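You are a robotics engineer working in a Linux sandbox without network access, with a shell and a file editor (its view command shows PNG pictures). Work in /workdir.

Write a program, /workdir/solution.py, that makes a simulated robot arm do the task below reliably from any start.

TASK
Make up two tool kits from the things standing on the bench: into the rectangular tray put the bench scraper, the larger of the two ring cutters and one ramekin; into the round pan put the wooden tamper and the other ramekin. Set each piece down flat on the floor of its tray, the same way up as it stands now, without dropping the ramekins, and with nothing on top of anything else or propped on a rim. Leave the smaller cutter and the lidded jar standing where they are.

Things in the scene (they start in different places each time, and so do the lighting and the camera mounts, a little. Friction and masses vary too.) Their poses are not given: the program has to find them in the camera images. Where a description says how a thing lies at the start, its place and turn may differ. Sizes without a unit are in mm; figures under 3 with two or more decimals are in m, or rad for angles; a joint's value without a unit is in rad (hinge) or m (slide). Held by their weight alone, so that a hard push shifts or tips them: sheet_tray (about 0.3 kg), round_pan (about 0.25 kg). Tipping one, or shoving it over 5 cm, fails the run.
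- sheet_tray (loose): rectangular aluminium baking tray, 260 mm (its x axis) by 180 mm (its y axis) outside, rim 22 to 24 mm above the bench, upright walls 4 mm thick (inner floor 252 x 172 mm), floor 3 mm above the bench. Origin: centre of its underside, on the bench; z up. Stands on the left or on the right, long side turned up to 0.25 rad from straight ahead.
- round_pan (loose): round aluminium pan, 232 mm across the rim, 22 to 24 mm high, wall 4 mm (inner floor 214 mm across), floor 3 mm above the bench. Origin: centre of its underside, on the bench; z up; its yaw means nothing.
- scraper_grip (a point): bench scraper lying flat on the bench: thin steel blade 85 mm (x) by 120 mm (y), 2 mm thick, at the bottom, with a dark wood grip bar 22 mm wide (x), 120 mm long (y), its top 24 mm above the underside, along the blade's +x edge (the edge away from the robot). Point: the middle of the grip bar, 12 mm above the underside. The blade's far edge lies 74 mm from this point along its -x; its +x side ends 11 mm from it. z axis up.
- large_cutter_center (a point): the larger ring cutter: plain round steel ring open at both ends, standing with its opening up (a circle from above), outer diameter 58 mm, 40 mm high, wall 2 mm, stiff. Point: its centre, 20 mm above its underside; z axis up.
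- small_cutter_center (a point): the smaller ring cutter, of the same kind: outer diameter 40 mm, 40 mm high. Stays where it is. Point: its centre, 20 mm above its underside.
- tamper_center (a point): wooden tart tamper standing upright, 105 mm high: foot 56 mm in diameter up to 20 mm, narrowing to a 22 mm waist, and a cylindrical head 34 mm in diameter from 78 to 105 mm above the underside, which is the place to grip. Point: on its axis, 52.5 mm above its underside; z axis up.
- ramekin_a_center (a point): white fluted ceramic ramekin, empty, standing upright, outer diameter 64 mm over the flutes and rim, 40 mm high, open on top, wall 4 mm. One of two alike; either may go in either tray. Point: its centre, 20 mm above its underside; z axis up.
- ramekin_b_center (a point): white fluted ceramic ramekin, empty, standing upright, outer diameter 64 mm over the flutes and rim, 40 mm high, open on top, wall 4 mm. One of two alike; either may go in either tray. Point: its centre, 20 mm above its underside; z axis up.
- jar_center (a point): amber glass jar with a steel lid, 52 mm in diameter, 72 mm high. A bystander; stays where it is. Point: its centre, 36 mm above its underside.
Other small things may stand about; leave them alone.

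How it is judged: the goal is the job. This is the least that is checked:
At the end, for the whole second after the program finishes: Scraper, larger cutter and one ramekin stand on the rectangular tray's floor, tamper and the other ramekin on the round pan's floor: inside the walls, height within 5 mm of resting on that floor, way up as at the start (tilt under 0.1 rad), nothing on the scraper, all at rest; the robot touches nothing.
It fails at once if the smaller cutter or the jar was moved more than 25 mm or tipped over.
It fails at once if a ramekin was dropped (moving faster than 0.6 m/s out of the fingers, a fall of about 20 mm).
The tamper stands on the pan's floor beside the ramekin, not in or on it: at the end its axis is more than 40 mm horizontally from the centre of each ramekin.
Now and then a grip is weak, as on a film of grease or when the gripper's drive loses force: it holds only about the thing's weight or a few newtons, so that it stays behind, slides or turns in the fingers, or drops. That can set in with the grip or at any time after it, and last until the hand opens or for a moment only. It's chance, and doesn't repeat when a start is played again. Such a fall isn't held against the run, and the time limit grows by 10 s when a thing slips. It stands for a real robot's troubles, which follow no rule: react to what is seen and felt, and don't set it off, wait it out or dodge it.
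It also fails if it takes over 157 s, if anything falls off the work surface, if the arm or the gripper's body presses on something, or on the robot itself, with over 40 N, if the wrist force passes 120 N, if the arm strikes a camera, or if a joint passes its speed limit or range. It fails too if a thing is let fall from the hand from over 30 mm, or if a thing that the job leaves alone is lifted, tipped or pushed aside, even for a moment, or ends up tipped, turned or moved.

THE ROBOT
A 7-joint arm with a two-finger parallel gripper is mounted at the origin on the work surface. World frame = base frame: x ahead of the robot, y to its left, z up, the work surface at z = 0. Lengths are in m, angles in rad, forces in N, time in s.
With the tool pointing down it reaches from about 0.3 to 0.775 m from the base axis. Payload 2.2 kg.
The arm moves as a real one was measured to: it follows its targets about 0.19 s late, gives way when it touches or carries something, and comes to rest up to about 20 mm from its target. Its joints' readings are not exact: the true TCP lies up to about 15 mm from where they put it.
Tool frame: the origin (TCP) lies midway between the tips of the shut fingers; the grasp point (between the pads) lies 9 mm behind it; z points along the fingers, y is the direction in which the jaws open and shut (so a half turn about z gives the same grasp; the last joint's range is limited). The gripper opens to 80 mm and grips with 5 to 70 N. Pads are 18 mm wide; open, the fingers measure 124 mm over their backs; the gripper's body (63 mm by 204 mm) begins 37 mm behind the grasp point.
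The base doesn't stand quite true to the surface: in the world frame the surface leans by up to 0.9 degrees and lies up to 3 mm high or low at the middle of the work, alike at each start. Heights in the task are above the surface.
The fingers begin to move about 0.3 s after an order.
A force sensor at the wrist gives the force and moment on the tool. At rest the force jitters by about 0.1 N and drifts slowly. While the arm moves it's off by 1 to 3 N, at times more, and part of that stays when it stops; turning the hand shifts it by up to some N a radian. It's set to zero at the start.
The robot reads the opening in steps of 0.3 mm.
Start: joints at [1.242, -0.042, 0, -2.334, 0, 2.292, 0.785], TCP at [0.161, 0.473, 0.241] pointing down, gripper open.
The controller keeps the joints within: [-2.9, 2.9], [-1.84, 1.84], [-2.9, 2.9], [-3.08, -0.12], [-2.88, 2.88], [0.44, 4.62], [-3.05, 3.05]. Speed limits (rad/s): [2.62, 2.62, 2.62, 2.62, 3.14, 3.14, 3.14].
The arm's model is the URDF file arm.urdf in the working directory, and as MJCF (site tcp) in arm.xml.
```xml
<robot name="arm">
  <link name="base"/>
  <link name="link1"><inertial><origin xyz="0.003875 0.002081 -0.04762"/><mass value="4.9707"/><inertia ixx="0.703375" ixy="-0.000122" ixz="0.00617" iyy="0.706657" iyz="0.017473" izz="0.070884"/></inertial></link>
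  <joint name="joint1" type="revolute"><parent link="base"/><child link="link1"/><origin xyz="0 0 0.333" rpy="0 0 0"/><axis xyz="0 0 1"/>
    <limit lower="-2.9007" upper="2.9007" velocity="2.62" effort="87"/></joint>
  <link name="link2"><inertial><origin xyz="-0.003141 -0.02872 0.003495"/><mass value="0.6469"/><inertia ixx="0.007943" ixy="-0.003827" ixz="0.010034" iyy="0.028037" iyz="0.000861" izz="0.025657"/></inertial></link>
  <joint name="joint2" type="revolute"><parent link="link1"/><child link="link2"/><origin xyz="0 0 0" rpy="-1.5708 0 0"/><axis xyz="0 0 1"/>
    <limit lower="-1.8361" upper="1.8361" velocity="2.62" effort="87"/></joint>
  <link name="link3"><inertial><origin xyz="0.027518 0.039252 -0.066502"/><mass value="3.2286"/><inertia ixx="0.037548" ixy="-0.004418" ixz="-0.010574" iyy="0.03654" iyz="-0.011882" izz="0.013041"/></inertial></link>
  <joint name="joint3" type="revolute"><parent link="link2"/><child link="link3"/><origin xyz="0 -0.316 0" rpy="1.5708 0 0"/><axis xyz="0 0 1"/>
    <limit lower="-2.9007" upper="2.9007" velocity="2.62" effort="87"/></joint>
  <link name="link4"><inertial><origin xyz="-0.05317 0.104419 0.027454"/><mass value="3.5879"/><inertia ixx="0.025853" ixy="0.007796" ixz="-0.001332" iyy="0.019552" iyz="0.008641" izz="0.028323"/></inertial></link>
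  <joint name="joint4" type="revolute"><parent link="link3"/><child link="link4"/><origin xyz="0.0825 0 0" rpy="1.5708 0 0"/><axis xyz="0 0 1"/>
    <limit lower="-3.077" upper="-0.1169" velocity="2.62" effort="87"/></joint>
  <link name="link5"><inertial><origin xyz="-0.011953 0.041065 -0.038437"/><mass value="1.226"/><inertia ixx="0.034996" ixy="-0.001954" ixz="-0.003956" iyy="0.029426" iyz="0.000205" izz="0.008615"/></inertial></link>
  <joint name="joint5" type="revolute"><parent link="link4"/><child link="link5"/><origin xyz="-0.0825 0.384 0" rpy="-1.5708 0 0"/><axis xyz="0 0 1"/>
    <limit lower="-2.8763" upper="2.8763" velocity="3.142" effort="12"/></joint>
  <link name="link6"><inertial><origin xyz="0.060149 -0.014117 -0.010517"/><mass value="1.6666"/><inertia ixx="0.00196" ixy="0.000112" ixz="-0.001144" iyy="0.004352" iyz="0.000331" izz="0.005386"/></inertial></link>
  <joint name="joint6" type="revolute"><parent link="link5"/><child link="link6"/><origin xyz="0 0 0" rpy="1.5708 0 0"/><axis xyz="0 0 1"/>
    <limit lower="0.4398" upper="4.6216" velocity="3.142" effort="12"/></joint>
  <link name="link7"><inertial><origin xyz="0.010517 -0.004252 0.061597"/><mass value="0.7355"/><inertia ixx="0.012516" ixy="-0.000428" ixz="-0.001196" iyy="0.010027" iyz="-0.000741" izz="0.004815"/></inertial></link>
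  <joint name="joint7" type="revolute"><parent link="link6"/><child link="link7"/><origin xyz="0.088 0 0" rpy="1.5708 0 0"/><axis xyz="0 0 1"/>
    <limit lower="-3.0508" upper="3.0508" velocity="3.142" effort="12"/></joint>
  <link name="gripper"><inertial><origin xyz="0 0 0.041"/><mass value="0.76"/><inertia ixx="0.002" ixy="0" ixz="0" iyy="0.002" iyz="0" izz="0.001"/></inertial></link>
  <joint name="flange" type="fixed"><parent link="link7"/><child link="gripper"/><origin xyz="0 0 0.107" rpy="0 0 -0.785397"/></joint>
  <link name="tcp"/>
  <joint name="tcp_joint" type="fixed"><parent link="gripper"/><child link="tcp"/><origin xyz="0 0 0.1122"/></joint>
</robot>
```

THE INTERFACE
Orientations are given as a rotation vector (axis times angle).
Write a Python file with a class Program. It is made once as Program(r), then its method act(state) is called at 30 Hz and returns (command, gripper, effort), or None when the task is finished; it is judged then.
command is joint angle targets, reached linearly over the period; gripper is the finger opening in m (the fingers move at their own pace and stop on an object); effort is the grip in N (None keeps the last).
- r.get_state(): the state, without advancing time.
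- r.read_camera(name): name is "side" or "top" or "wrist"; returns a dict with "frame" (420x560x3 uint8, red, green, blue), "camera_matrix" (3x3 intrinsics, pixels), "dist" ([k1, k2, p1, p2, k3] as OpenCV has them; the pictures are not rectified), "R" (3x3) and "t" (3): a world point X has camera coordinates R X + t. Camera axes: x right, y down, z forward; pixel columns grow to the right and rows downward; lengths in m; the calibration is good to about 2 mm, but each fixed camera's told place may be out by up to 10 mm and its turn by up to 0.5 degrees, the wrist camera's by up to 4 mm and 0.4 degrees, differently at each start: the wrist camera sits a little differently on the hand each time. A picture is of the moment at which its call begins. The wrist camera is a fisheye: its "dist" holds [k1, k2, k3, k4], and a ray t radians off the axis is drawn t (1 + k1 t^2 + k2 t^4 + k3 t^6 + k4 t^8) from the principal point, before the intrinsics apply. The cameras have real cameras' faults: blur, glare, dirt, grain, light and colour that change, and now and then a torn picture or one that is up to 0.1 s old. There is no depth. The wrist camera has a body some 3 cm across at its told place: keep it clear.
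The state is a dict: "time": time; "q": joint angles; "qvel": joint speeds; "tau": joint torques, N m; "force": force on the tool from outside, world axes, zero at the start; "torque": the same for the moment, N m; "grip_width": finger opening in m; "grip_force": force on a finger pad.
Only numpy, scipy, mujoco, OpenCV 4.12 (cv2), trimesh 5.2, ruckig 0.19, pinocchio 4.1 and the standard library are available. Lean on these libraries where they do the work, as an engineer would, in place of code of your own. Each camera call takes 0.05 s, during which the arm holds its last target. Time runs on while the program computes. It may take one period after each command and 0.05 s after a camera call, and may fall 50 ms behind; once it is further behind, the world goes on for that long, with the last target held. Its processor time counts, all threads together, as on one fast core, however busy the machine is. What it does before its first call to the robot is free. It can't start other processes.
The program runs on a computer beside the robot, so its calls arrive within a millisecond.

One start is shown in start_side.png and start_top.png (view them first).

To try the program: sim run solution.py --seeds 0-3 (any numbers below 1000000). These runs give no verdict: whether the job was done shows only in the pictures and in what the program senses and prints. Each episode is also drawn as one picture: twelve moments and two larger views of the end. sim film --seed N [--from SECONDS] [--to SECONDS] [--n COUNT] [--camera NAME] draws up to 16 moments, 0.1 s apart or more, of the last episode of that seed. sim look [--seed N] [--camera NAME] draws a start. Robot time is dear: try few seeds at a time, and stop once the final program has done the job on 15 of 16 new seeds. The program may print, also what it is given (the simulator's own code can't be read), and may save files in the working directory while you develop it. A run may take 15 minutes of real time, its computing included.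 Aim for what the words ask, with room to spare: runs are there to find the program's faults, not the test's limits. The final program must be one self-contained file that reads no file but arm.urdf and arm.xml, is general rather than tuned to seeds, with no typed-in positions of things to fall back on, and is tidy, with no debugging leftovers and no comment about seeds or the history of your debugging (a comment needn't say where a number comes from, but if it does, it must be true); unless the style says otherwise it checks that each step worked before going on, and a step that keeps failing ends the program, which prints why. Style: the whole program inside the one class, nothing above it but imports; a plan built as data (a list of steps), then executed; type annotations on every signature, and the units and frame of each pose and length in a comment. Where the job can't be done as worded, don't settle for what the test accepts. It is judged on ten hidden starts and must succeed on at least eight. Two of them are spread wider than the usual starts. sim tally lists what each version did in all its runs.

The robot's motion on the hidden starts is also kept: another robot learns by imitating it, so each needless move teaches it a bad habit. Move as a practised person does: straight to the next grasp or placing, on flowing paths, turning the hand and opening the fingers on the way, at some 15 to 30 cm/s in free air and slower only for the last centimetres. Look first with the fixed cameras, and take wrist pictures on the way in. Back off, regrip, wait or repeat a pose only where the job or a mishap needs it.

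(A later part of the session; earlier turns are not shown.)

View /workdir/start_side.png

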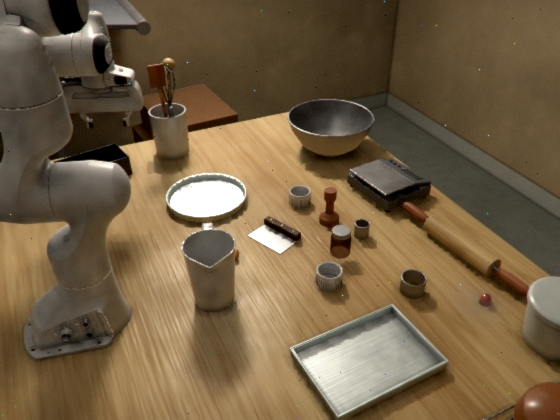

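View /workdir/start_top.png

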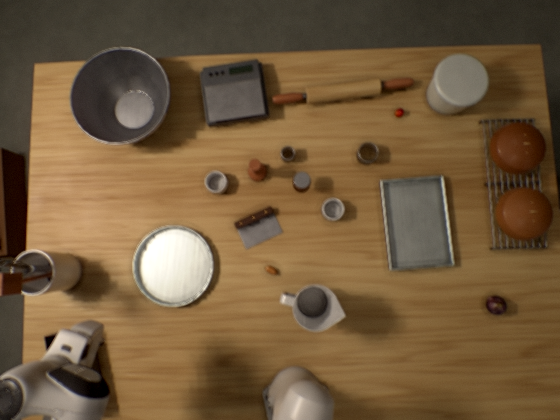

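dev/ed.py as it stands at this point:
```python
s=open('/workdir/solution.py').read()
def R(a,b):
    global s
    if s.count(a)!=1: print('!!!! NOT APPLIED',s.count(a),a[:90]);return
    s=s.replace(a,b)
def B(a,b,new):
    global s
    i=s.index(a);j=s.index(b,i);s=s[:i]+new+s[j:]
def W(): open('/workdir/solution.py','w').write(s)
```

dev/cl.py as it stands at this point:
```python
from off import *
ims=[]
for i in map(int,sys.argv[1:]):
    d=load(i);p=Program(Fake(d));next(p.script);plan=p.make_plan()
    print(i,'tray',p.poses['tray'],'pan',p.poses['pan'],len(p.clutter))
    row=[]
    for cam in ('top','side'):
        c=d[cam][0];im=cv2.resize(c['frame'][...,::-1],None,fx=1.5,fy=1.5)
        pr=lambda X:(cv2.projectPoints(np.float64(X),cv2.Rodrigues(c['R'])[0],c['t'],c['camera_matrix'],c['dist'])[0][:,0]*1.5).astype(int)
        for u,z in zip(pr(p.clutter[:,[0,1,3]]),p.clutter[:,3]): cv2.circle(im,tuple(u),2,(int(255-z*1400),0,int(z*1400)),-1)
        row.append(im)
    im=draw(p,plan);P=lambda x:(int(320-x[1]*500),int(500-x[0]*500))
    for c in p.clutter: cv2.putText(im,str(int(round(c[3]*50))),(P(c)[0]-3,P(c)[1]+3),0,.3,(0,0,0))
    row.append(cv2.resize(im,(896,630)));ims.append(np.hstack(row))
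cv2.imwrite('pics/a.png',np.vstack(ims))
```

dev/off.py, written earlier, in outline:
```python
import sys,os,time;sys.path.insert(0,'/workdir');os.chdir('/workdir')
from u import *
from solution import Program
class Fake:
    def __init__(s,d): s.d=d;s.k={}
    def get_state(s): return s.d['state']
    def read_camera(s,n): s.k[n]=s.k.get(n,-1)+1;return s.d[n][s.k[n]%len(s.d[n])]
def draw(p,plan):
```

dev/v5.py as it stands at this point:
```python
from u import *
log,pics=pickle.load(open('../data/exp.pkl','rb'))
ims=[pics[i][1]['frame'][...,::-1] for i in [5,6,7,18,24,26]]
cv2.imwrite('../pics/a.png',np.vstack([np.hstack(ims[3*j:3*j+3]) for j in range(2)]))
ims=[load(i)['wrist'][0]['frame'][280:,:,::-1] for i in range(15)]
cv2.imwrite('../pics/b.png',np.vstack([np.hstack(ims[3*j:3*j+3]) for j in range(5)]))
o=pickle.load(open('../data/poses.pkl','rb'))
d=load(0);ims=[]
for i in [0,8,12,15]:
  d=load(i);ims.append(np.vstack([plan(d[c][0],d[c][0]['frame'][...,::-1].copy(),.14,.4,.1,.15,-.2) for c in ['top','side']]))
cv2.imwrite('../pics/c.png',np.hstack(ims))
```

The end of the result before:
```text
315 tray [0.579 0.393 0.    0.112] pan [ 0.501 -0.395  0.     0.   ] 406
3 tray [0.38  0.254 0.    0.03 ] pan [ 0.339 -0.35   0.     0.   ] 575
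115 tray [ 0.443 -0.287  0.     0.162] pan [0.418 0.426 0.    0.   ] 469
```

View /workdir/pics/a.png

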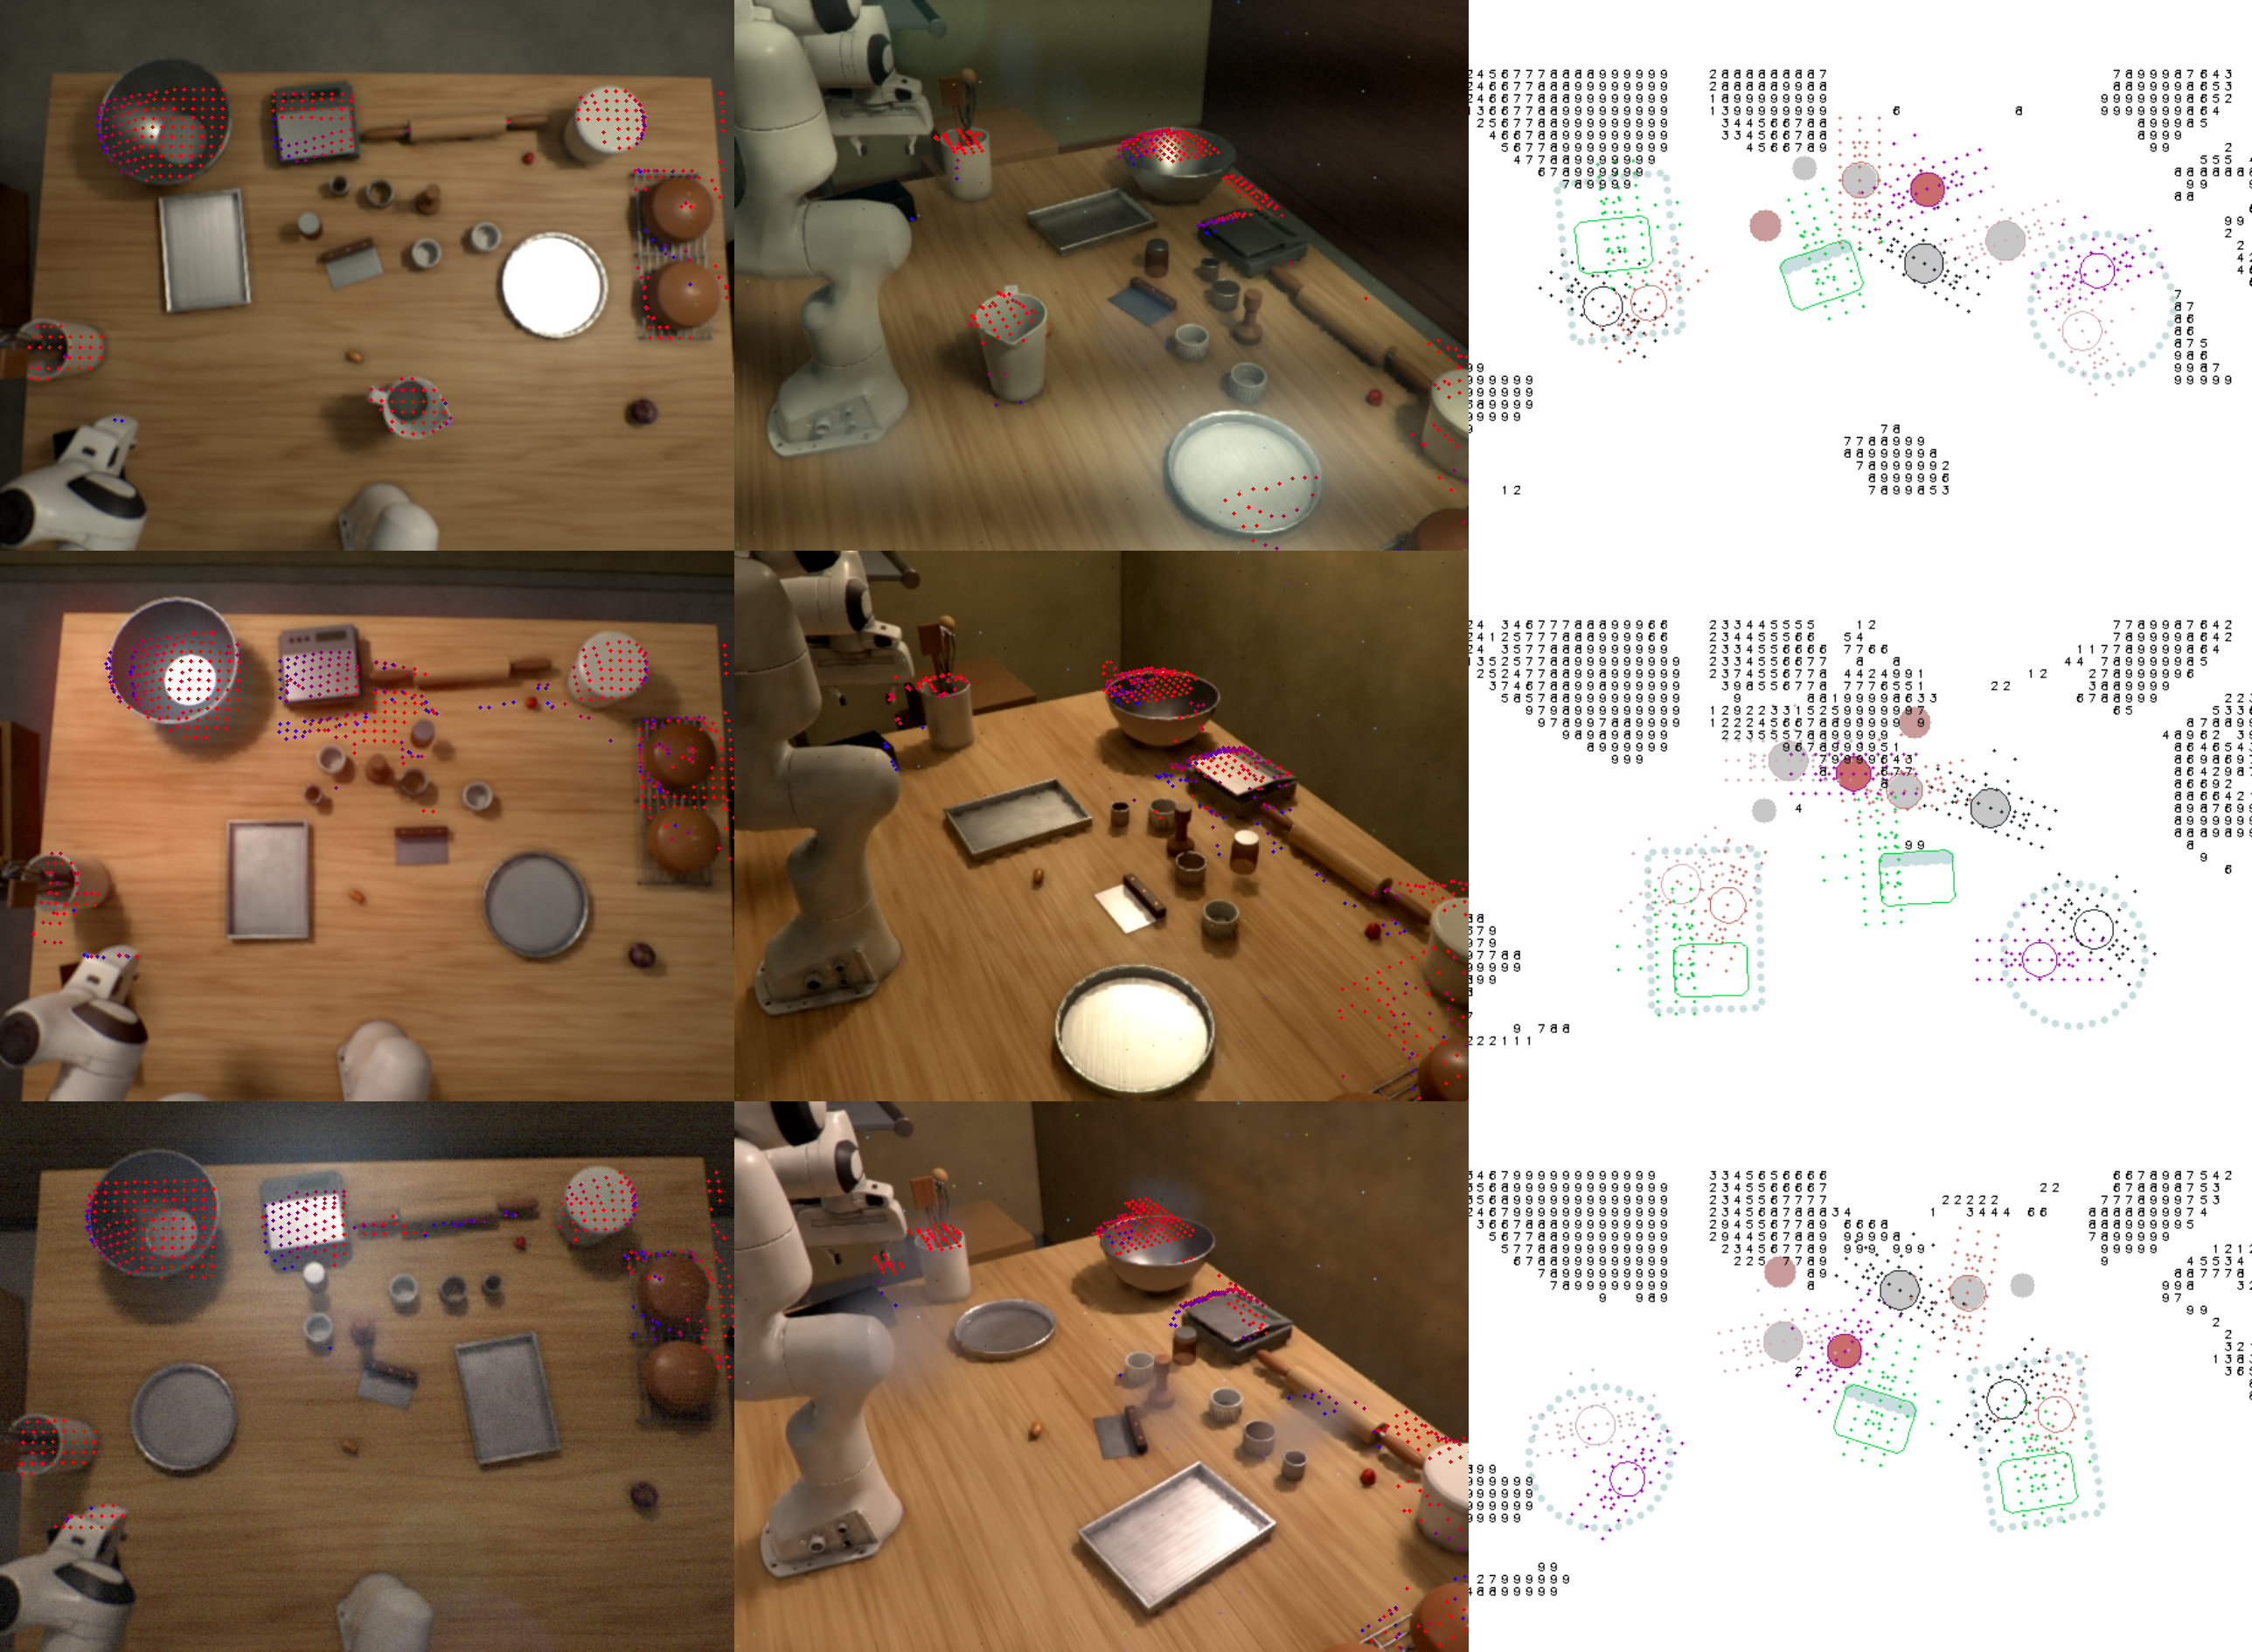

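```bash
cd /workdir/dev && cat > e21.py <<'E'
from ed import *
B('''    def find_clutter(''','''    def look(''','''    def find_clutter(self, top: View, side: View) -> None:
        """Maps each pale blob of the top view that is no known thing's, at the greatest height
        at which the side view agrees with it."""
        xs, ys = np.arange(0.2, 0.98, 0.02), np.arange(-0.7, 0.7, 0.02)
        bench = self.grid(xs, ys, [0.0])

        def raised(z: float) -> np.ndarray:
            return bench + (top.eye - bench) * z / top.eye[2]

        taken = self.shows_pale(top, bench)
        for name, pose in self.poses.items():
            for z in (0.0, self.kind(name).height):
                taken &= self.distance(name, pose, raised(z)) > 0.015
        mask = np.uint8(taken).reshape(len(xs), len(ys))
        mask = cv2.morphologyEx(mask, cv2.MORPH_OPEN, np.ones((3, 3)))
        count, blobs = cv2.connectedComponents(mask, connectivity=4)
        layers = np.array([raised(z) for z in np.arange(0.02, 0.19, 0.01)])
        agreed = self.shows_pale(side, layers + self.side_shift[:3])
        for blob in range(1, count):
            inside = blobs.ravel() == blob
            share = agreed[:, inside].mean(1)
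            if share.max() > 0.3:
                points = layers[share > 0.9 * share.max()][-1, inside]
                self.clutter = np.vstack([self.clutter, np.insert(points, 2, 0.014, axis=1)])

    @staticmethod
    def shows_pale(view: View, points: np.ndarray) -> np.ndarray:
        """Whether a fixed view is paler than the bench at points (m, the view's frame)."""
        small = cv2.resize(view.pale, None, fx=0.25, fy=0.25, interpolation=cv2.INTER_AREA)
        smooth = cv2.medianBlur(cv2.medianBlur(small, 5), 5)
        paler = small - cv2.morphologyEx(smooth, cv2.MORPH_OPEN, np.ones((35, 35)))
        pixels = cv2.perspectiveTransform(points.reshape(1, -1, 3), view.projection) / 4 - 0.375
        found = cv2.remap(paler, np.float32(pixels).reshape(len(points), -1, 2), None, 1)
        return found.reshape(points.shape[:-1]) > 0.3

''')
R('''np.float32(pixels).reshape(len(points), -1, 2), None, 1)''','''pixels, None, cv2.INTER_LINEAR)''')
R('''        found = cv2.remap(paler,''','''        pixels = np.float32(pixels).reshape(len(points), -1, 2)
        found = cv2.remap(paler,''')
R('''        tall = self.clutter[self.clutter[:, 3] > 0.05]
''','')
R('''            elbow_room = (self.apart(options[:, None], tall) - tall[:, 2]).min(1, initial=1.0)
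            own += (np.maximum(0.125 - elbow_room, 0.0) / 0.02) ** 2
''','''            grasps = self.grasps(piece)
            plain = grasps[~grasps[:, [0, 2]].any(1)][:: 3 if self.kind(piece).radius else 1]
            own += [self.hands_at(piece, at, plain)[1].min() for at in options]
''')
B('''        kind, pose, grasps = self.kind(piece)''','''        costs[0] += 0.4''','''        kind, pose, grasps = self.kind(piece), poses[piece], self.grasps(piece)
        things = self.columns({name: at for name, at in poses.items() if name != piece})
        hands, rooms, costs = [], [], []
        for at, opening in ((pose, kind.opening), (slot, kind.width + self.RELEASE / 2)):
            options, awkward = self.hands_at(piece, at, grasps)
            hands.append(options)
            rooms.append(self.room(options, opening, things))
            costs.append(self.crowding(rooms[-1]) + awkward)
''')
R('''        costs[0] += 0.4 * np.abs(hands[0][:, 3] - hand[3]) + 100 * np.abs(shift) + 8 * np.abs(lean)
''','''        costs[0] += 0.4 * np.abs(hands[0][:, 3] - hand[3]) + np.abs(grasps) @ [100, 0, 8]
''')
R('''    def plan_transfer(''','''    def hands_at(
        self, piece: str, at: np.ndarray, grasps: np.ndarray
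    ) -> tuple[np.ndarray, np.ndarray]:
        """The hand pose for each hold on a piece at the pose `at` (both in the map frame), and
        its cost in twisting the wrist and in coming near clutter."""
        kind, (shift, yaw, lean) = self.kind(piece), grasps.T
        xy = at[:2] + self.turned(np.c_[0 * shift, shift], at[3])
        bearing = np.arctan2(xy[:, 1], xy[:, 0])
        twist = self.wrapped(at[3] + yaw - bearing)
        hands = np.c_[xy, at[2] + kind.grip_z + 0.008 * np.abs(lean), bearing + twist, lean]
        # Leaning with the camera uppermost winds the last joint further towards its stop.
        wound_up = (twist > 2.1) | (twist * (1 + 2 * lean.clip(0)) < -2.1)
        # The clutter map is rough, so it calls for a wide berth but rules nothing out.
        short = np.maximum(0.03 - self.room(hands, kind.opening, self.clutter), 0.0)
        return hands, 0.3 * np.abs(twist) + 999 * wound_up + (short / 0.009) ** 2

    def plan_transfer(''')
R('''    def gaps(
''','''    def room(self, hands: np.ndarray, opening: float, columns: np.ndarray) -> np.ndarray:
        """The least gap (m) from the hand, `opening` m open, to the columns, at each hand pose
        in the map frame."""
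        gaps = self.gaps(hands, self.hand_points(opening), columns)
        return np.maximum(*gaps).min((1, 2), initial=0.1)

    def gaps(
''')
R('''            plain = grasps[~grasps[:, [0, 2]].any(1)][:: 3 if self.kind(piece).radius else 1]
            own += [self.hands_at(piece, at, plain)[1].min() for at in options]
''','''            effort = np.abs(grasps) @ self.GRASP_COST
            own += [(self.hands_at(piece, at, grasps)[1] + effort).min() for at in options]
''')
R("np.abs(grasps) @ [100, 0, 8]","np.abs(grasps) @ self.GRASP_COST")
R('''    CAMERA = np''','''    GRASP_COST = (100, 0, 8)  # per m of a hold's shift, rad of its turn and rad of its lean
    CAMERA = np''')
W()
E
python3 e21.py && python3 cl.py 315 3 115; python3 off.py
```

```bash
cd /workdir/dev && cat > cl3.py <<'E'
from off import *
ims=[]
for i in list(range(16))+[115,315]:
    p=Program(Fake(load(i)));t=time.process_time();next(p.script);t=time.process_time()-t;plan=p.make_plan()
    im=draw(p,plan);P=lambda x:(int(320-x[1]*500),int(500-x[0]*500))
    for c in p.clutter: cv2.putText(im,str(int(round(c[3]*50))),(P(c)[0]-3,P(c)[1]+3),0,.3,(0,0,0))
    cv2.putText(im,str(i),(5,440),0,.8,(0,0,255));cv2.rectangle(im,(0,0),(639,449),0);ims.append(im)
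    print(i,'%.2f'%t,[round(float(p.room(s.hand[None],.08,p.clutter)[0])*1e3) for s in plan[:-1]],[s.grasp for s in plan if s.piece=='scraper'][0])
ims+=ims[:2]
cv2.imwrite('pics/b.png',np.vstack([np.hstack(ims[4*j:4*j+4]) for j in range(5)]))
E
python3 cl3.py
```

View /workdir/pics/b.png

```text
315 tray [0.579 0.393 0.    0.112] pan [ 0.501 -0.395  0.     0.   ] 351
3 tray [0.38  0.254 0.    0.03 ] pan [ 0.339 -0.35   0.     0.   ] 327
115 tray [ 0.443 -0.287  0.     0.162] pan [0.418 0.426 0.    0.   ] 355
0 1.46 0.23 dev 0.001 [('tam', 63), ('ram', 20), ('ram', 12), ('lar', 11), ('scr', 13)] 406
1 1.41 0.18 dev 0.001 [('tam', 63), ('ram', 12), ('ram', 8), ('lar', 20), ('scr', 14)] 359
2 1.53 0.18 dev 0.001 [('tam', 60), ('ram', 21), ('ram', 8), ('lar', 20), ('scr', 13)] 323
3 1.45 0.18 dev 0.001 [('tam', 43), ('ram', 24), ('ram', 8), ('lar', 20), ('scr', 14)] 327
4 1.45 0.20 dev 0.001 [('tam', 43), ('ram', 24), ('ram', 8), ('lar', 20), ('scr', 13)] 350
5 1.51 0.16 dev 0.001 [('tam', 36), ('ram', 21), ('ram', 8), ('lar', 22), ('scr', 15)] 308
6 1.52 0.14 dev 0.001 [('tam', 45), ('ram', 24), ('ram', 8), ('lar', 25), ('scr', 15)] 344
7 1.48 0.23 dev 0.002 [('tam', 43), ('ram', 24), ('ram', 25), ('lar', 9), ('scr', 15)] 415
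8 1.50 0.19 dev 0.001 [('tam', 60), ('ram', 20), ('ram', 8), ('lar', 20), ('scr', 13)] 426
9 1.41 0.23 dev 0.001 [('tam', 40), ('ram', 15), ('ram', 8), ('lar', 14), ('scr', 15)] 425
10 1.76 0.15 dev 0.004 [('tam', 43), ('ram', 23), ('ram', 8), ('lar', 23), ('scr', 14)] 330
11 1.47 0.21 dev 0.001 [('tam', 59), ('ram', 24), ('ram', 8), ('lar', 20), ('scr', 9)] 374
12 1.49 0.20 dev 0.001 [('tam', 34), ('ram', 20), ('ram', 8), ('lar', 18), ('scr', 14)] 376
13 1.57 0.19 dev 0.007 [('tam', 43), ('ram', 24), ('ram', 8), ('lar', 20), ('scr', 14)] 357
14 1.46 0.20 dev 0.001 [('tam', 43), ('ram', 20), ('ram', 5), ('lar', 20), ('ram', 4), ('scr', 14), ('ram', 4)] 333
15 1.51 0.20 dev 0.001 [('tam', 48), ('ram', 24), ('ram', 8), ('lar', 23), ('scr', 15)] 355
```

```text
0 1.61 [100, 29, 100, 100, 100, 11, 23, 23, 100, 100] [0.    1.571 0.   ]
1 2.04 [100, 100, 100, 100, 65, 100, 60, 100, 100, 100] [0.    1.571 0.   ]
2 1.54 [35, 100, 43, 100, 100, 48, 100, 100, 100, 100] [ 0.    -1.571  0.   ]
3 1.55 [-11, 100, 100, 100, 2, 100, 2, 100, 100, 100] [0.    1.571 0.   ]
4 1.53 [29, 100, 100, 100, 7, 72, 100, 100, 100, 100] [0.    1.571 0.   ]
5 1.47 [100, 100, 40, 100, 35, 100, 100, 100, 100, 100] [ 0.    -1.571  0.   ]
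6 1.49 [100, 100, 100, 68, 17, 34, 34, 36, 100, 100] [-0.03   1.571  0.   ]
7 1.55 [77, 100, 29, 100, 37, 27, 67, 18, 100, 58] [ 0.03  -1.571  0.   ]
8 1.48 [100, 100, 22, 57, 57, 100, 15, 100, 100, 100] [ 0.    -1.571  0.   ]
9 1.50 [77, 100, 100, 100, 100, 36, 58, 46, 43, 31] [0.    1.571 0.   ]
10 1.43 [46, 100, 100, 100, 60, 47, 47, 100, 100, 46] [0.    1.571 0.   ]
11 1.38 [53, 100, 45, 100, 47, 100, 50, 54, 24, 52] [-0.04   1.571  0.   ]
12 1.50 [100, 100, 100, 38, 100, 52, 18, 100, 100, 100] [0.    1.571 0.   ]
13 1.45 [100, 100, 34, 100, 100, 44, 48, 100, 100, 100] [ 0.    -1.571  0.   ]
14 1.49 [100, 100, 100, 100, 45, 70, 100, 33, 22, 69] [0.    1.571 0.   ]
15 1.53 [100, 100, 45, 41, 100, 38, 69, 25, 100, 100] [0.01  1.571 0.   ]
115 1.46 [82, 67, 32, 30, 40, 100, 100, 100, 100, 100] [ 0.    -1.571  0.   ]
315 1.53 [100, 100, 100, 100, 100, 17, 35, 11, 100, 41] [0.01  1.571 0.4  ]
```

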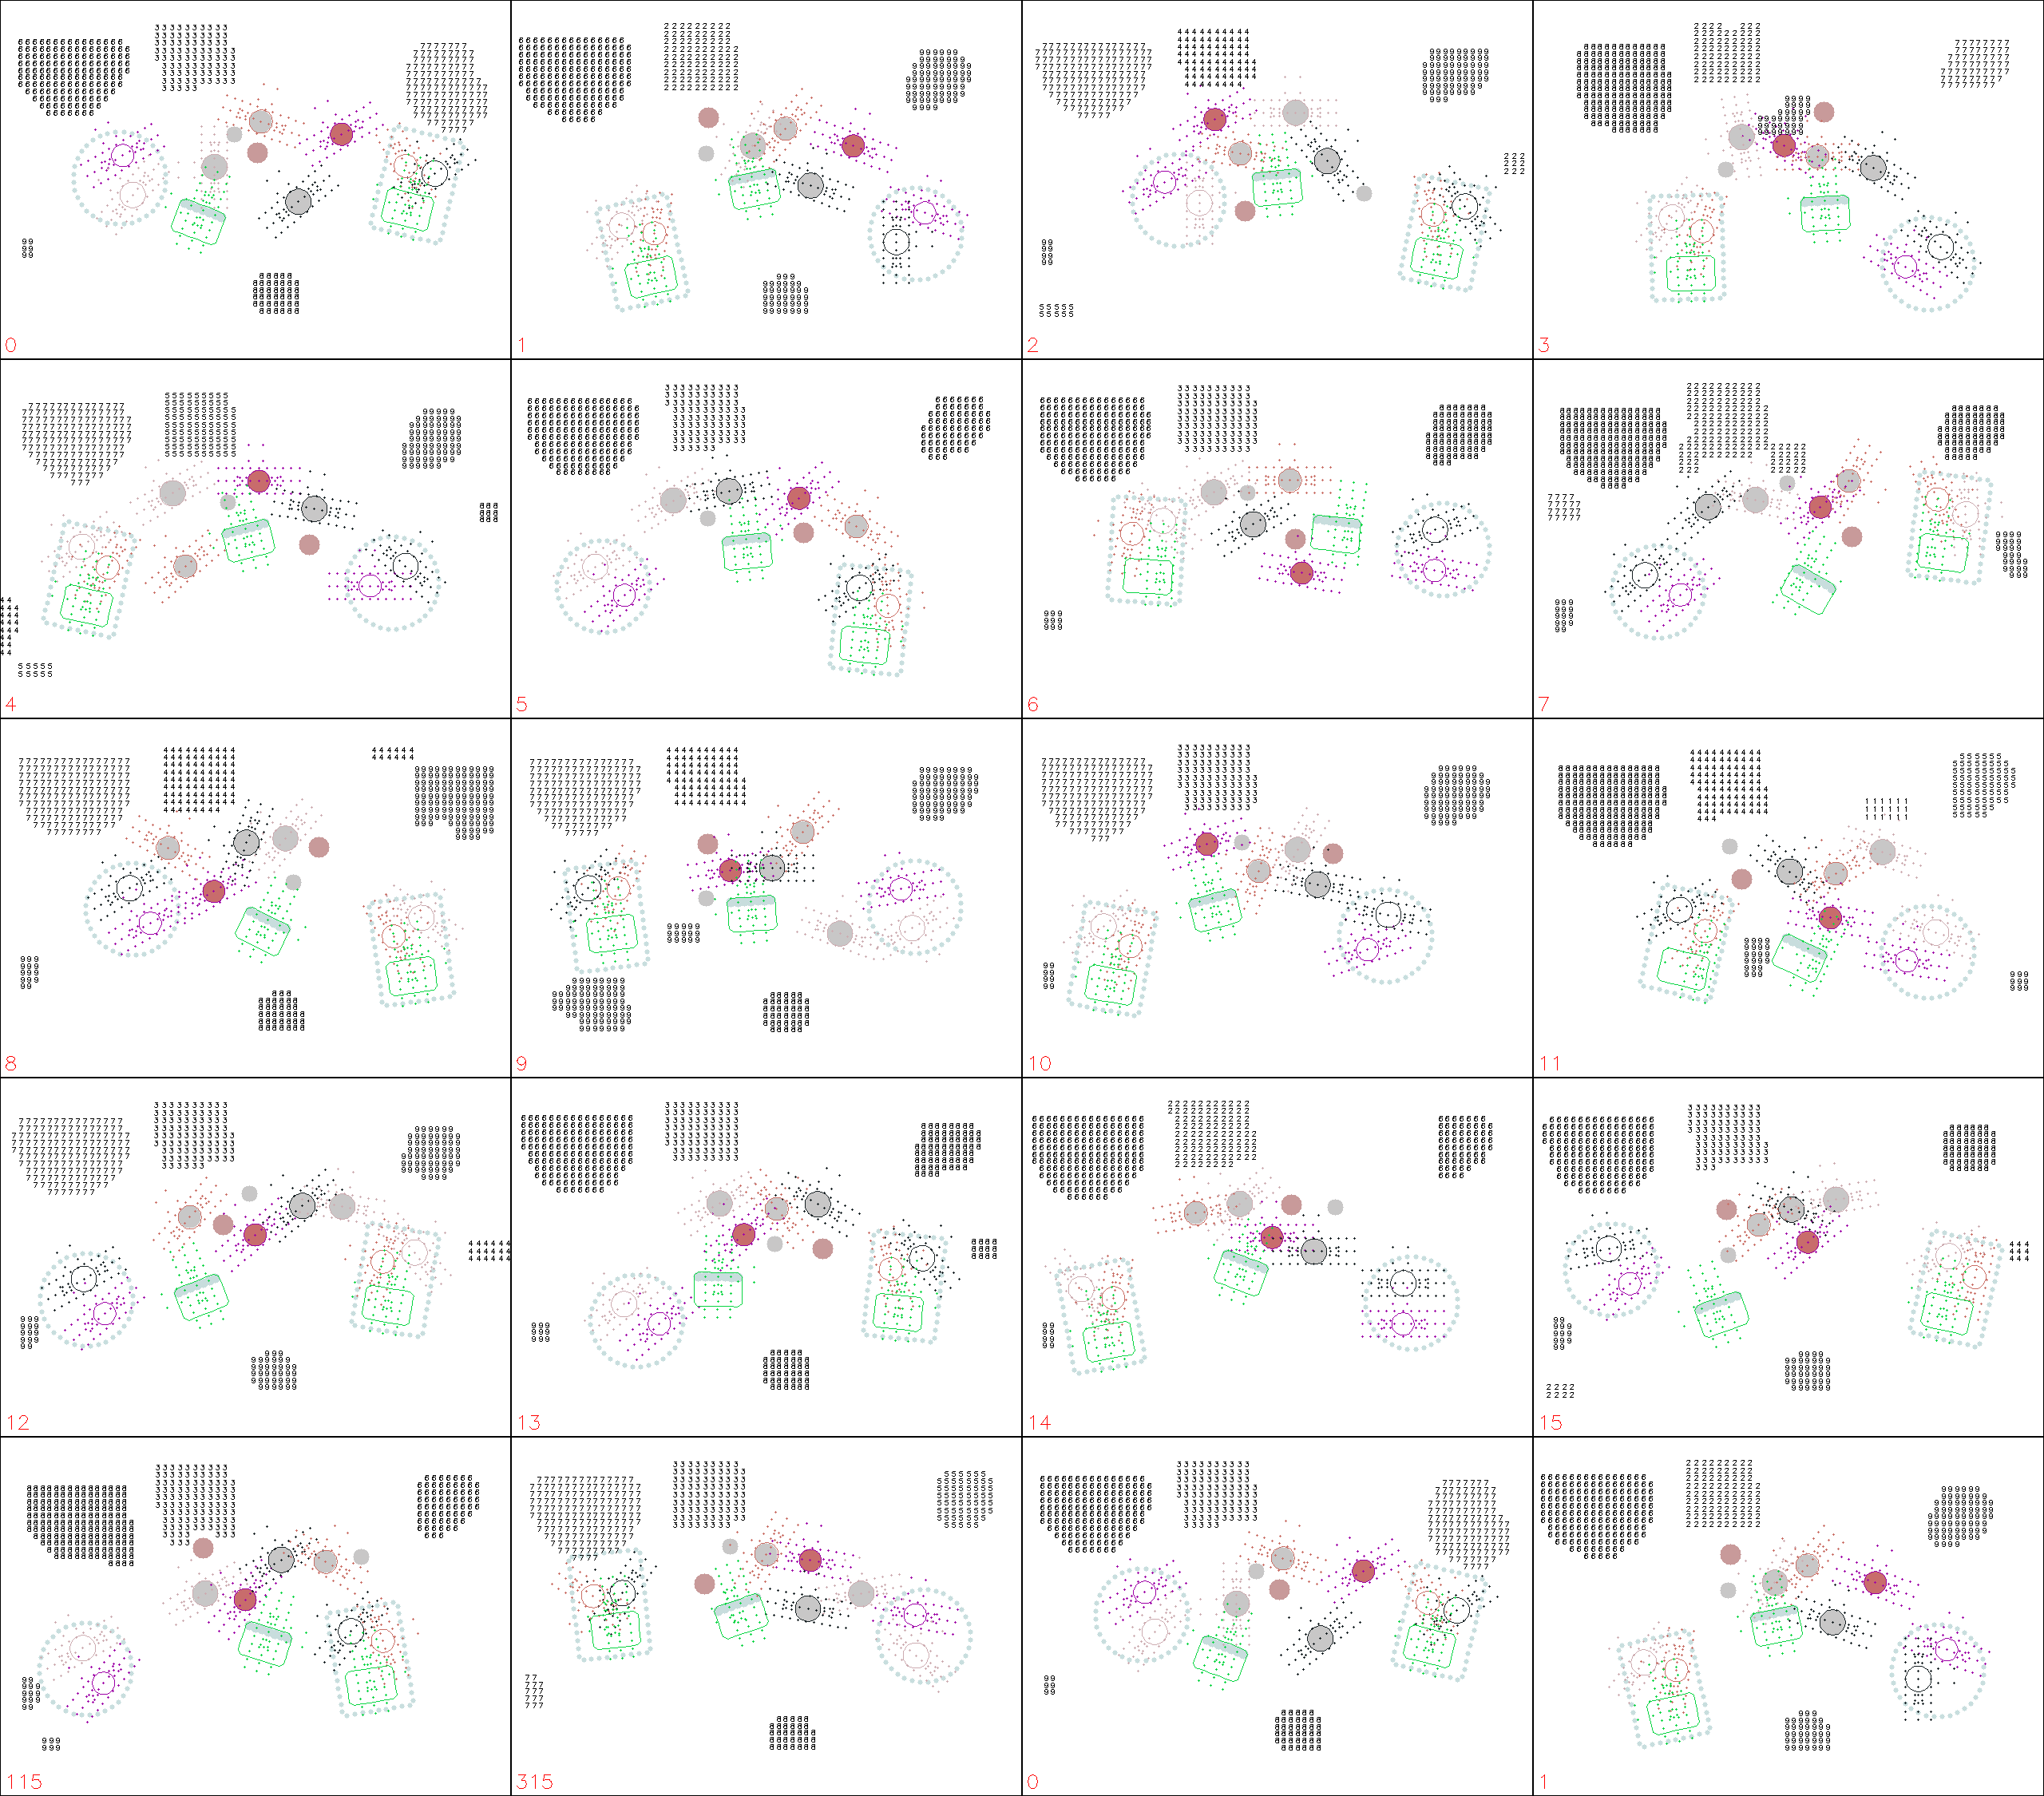

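```bash
cd /workdir/dev && cat > cl4.py <<'E'
from off import *
import v15
for i in list(range(16))+[115,315]:
    p=Program(Fake(load(i)));next(p.script);plan=p.make_plan()
    q=v15.Program(Fake(load(i)));next(q.script);old=q.make_plan()
    def desc(p,plan):
        poses=dict(p.poses);out=[]
        for a,b in zip(plan[0:-1:2],plan[1::2]):
            out.append(round(float(p.plan_transfer(a.piece,b.rest,poses,a.hand)[0])*1e3));poses[a.piece]=b.rest
        sc=[s for s in plan if s.piece=='scraper'][0];S=p.slots
        gap=min(p.distance(a,S[a],p.footprint(b,S[b])).min() for a in S for b in S if a!=b)
        return out,'lean %.1f sh %.2f gap %.0f'%(sc.hand[4],p.apart(sc.hand,sc.rest),gap*1e3)
    print(i,desc(q,old),desc(p,plan))
    self=p;top,side=p.look('top',3),p.look('side',3)
    xs, ys = np.arange(0.2, 0.98, 0.02), np.arange(-0.7, 0.7, 0.02);bench = self.grid(xs, ys, [0.0])
    raised=lambda z: bench + (top.eye - bench) * z / top.eye[2]
    taken = self.shows_pale(top, bench)
    for name, pose in self.poses.items():
        for z in (0.0, self.kind(name).height): taken &= self.distance(name, pose, raised(z)) > 0.015
    mask = cv2.morphologyEx(np.uint8(taken).reshape(len(xs), len(ys)), cv2.MORPH_OPEN, np.ones((3, 3)))
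    count, blobs = cv2.connectedComponents(mask, connectivity=4)
    layers = np.array([raised(z) for z in np.arange(0.02, 0.19, 0.01)]);agreed = self.shows_pale(side, layers + self.side_shift[:3])
    px=np.float32(cv2.perspectiveTransform(bench[None],top.projection))
    g=cv2.GaussianBlur(top.pale,(0,0),1.2);G=cv2.morphologyEx(g,cv2.MORPH_GRADIENT,np.ones((3,3)));G=cv2.dilate(G,np.ones((9,9)))
    E=cv2.remap(G,px,None,1)[0];T=cv2.remap(top.soft,px,None,1)[0,:,2];E2=cv2.remap(cv2.dilate(np.hypot(top.soft[...,0],top.soft[...,1]),np.ones((9,9))),px,None,1)[0]
    for b in range(1,count):
        m=np.uint8(blobs==b);ins=m.ravel()>0;rim=(m-cv2.erode(m,np.ones((3,3)))).ravel()>0;sh=agreed[:,ins].mean(1).max();c=bench[ins].mean(0)
        if sh>.3 and ((abs(c[1])<.56 and c[0]<.8) or np.median(E2[rim])<.6): print('     at %.2f %.2f n %d share %.2f edge %.2f e2 %.2f tint %.2f'%(*c[:2],ins.sum(),sh,np.median(E[rim]),np.median(E2[rim]),T[ins].mean()))
E
python3 cl4.py
```

```text
0 ([63, 17, 20, 15, 4], 'lean 0.0 sh 0.00 gap 25') ([63, 20, 12, 11, 13], 'lean 0.0 sh 0.00 gap 14')
     at 0.25 -0.06 n 39 share 1.00 edge 0.54 e2 0.94 tint 0.97
     at 0.38 0.67 n 6 share 1.00 edge 0.04 e2 0.19 tint 0.55
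1 ([63, 15, 8, 20, 14], 'lean 0.0 sh 0.00 gap 22') ([63, 12, 8, 20, 14], 'lean 0.0 sh 0.00 gap 22')
     at 0.24 -0.06 n 37 share 0.97 edge 0.44 e2 0.89 tint 0.93
2 ([60, 20, 8, 20, 13], 'lean 0.0 sh 0.00 gap 22') ([60, 21, 8, 20, 13], 'lean 0.0 sh 0.00 gap 22')
     at 0.21 0.60 n 10 share 1.00 edge 0.30 e2 0.59 tint 0.92
     at 0.37 0.67 n 8 share 1.00 edge 0.12 e2 0.30 tint 0.45
3 ([43, 24, 8, 20, 14], 'lean 0.0 sh 0.00 gap 22') ([43, 24, 8, 20, 14], 'lean 0.0 sh 0.00 gap 22')
     at 0.76 0.00 n 34 share 0.91 edge 0.08 e2 0.22 tint 0.23
     at 0.85 0.47 n 162 share 0.93 edge 0.19 e2 0.46 tint 0.65
4 ([43, 24, 8, 20, 13], 'lean 0.0 sh 0.00 gap 22') ([43, 24, 8, 20, 13], 'lean 0.0 sh 0.00 gap 22')
5 ([36, 20, 8, 22, 15], 'lean 0.0 sh 0.00 gap 22') ([36, 21, 8, 22, 15], 'lean 0.0 sh 0.00 gap 22')
6 ([45, 24, 8, 20, 10], 'lean 0.0 sh 0.00 gap 22') ([45, 24, 8, 25, 15], 'lean 0.0 sh 0.03 gap 22')
     at 0.34 0.66 n 9 share 1.00 edge 0.24 e2 0.45 tint 0.88
7 ([43, 21, 20, 21, 4], 'lean 0.0 sh 0.04 gap 25') ([43, 24, 25, 9, 15], 'lean 0.0 sh 0.03 gap 19')
     at 0.67 0.64 n 19 share 1.00 edge 0.07 e2 0.42 tint -0.13
8 ([60, 20, 8, 20, 13], 'lean 0.0 sh 0.00 gap 22') ([60, 20, 8, 20, 13], 'lean 0.0 sh 0.00 gap 22')
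     at 0.24 -0.08 n 36 share 1.00 edge 0.45 e2 0.85 tint 0.90
     at 0.95 -0.37 n 12 share 1.00 edge 0.11 e2 0.34 tint 0.55
9 ([40, 15, 8, 20, 14], 'lean 0.0 sh 0.00 gap 22') ([40, 15, 8, 14, 15], 'lean 0.0 sh 0.00 gap 15')
     at 0.25 -0.06 n 38 share 1.00 edge 0.50 e2 0.79 tint 0.98
     at 0.27 0.50 n 76 share 0.46 edge 0.12 e2 0.17 tint 0.34
     at 0.48 0.24 n 15 share 1.00 edge 0.06 e2 0.09 tint 0.36
10 ([43, 23, 8, 23, 14], 'lean 0.0 sh 0.00 gap 22') ([43, 23, 8, 23, 14], 'lean 0.0 sh 0.00 gap 22')
     at 0.35 0.67 n 8 share 1.00 edge 0.10 e2 0.33 tint 0.74
11 ([59, 24, 8, 20, 13], 'lean 0.0 sh 0.00 gap 22') ([59, 24, 8, 20, 9], 'lean 0.0 sh 0.04 gap 22')
     at 0.34 -0.68 n 9 share 0.67 edge 0.08 e2 0.29 tint 0.62
     at 0.41 0.09 n 22 share 1.00 edge 0.07 e2 0.27 tint 0.24
     at 0.78 -0.25 n 18 share 0.56 edge 0.06 e2 0.24 tint 0.58
12 ([34, 20, 8, 20, 14], 'lean 0.0 sh 0.00 gap 22') ([34, 20, 8, 18, 14], 'lean 0.0 sh 0.00 gap 22')
     at 0.25 -0.06 n 36 share 1.00 edge 0.43 e2 0.92 tint 0.97
13 ([43, 24, 8, 20, 14], 'lean 0.0 sh 0.00 gap 22') ([43, 24, 8, 20, 14], 'lean 0.0 sh 0.00 gap 22')
     at 0.25 -0.06 n 39 share 1.00 edge 0.41 e2 0.70 tint 0.95
     at 0.36 0.66 n 9 share 1.00 edge 0.15 e2 0.50 tint 0.66
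14 ([43, 24, 8, 25, 15], 'lean 0.0 sh 0.00 gap 22') ([43, 20, 20, 14, 4], 'lean 0.0 sh 0.00 gap 22')
15 ([48, 24, 8, 24, 14], 'lean 0.0 sh 0.00 gap 22') ([48, 24, 8, 23, 15], 'lean 0.0 sh 0.01 gap 22')
     at 0.25 -0.06 n 38 share 1.00 edge 0.40 e2 0.91 tint 0.95
115 ([46, 20, 8, 25, 15], 'lean 0.0 sh 0.00 gap 22') ([46, 20, 8, 25, 15], 'lean 0.0 sh 0.00 gap 22')
     at 0.36 0.66 n 13 share 1.00 edge 0.26 e2 0.52 tint 0.89
     at 0.86 0.50 n 165 share 0.97 edge 0.21 e2 0.50 tint 0.36
315 ([43, 21, 8, 25, 15], 'lean 0.0 sh 0.02 gap 22') ([43, 15, 10, 5, -1], 'lean 0.4 sh 0.01 gap 14')
     at 0.24 -0.08 n 32 share 0.97 edge 0.40 e2 0.91 tint 0.96
```

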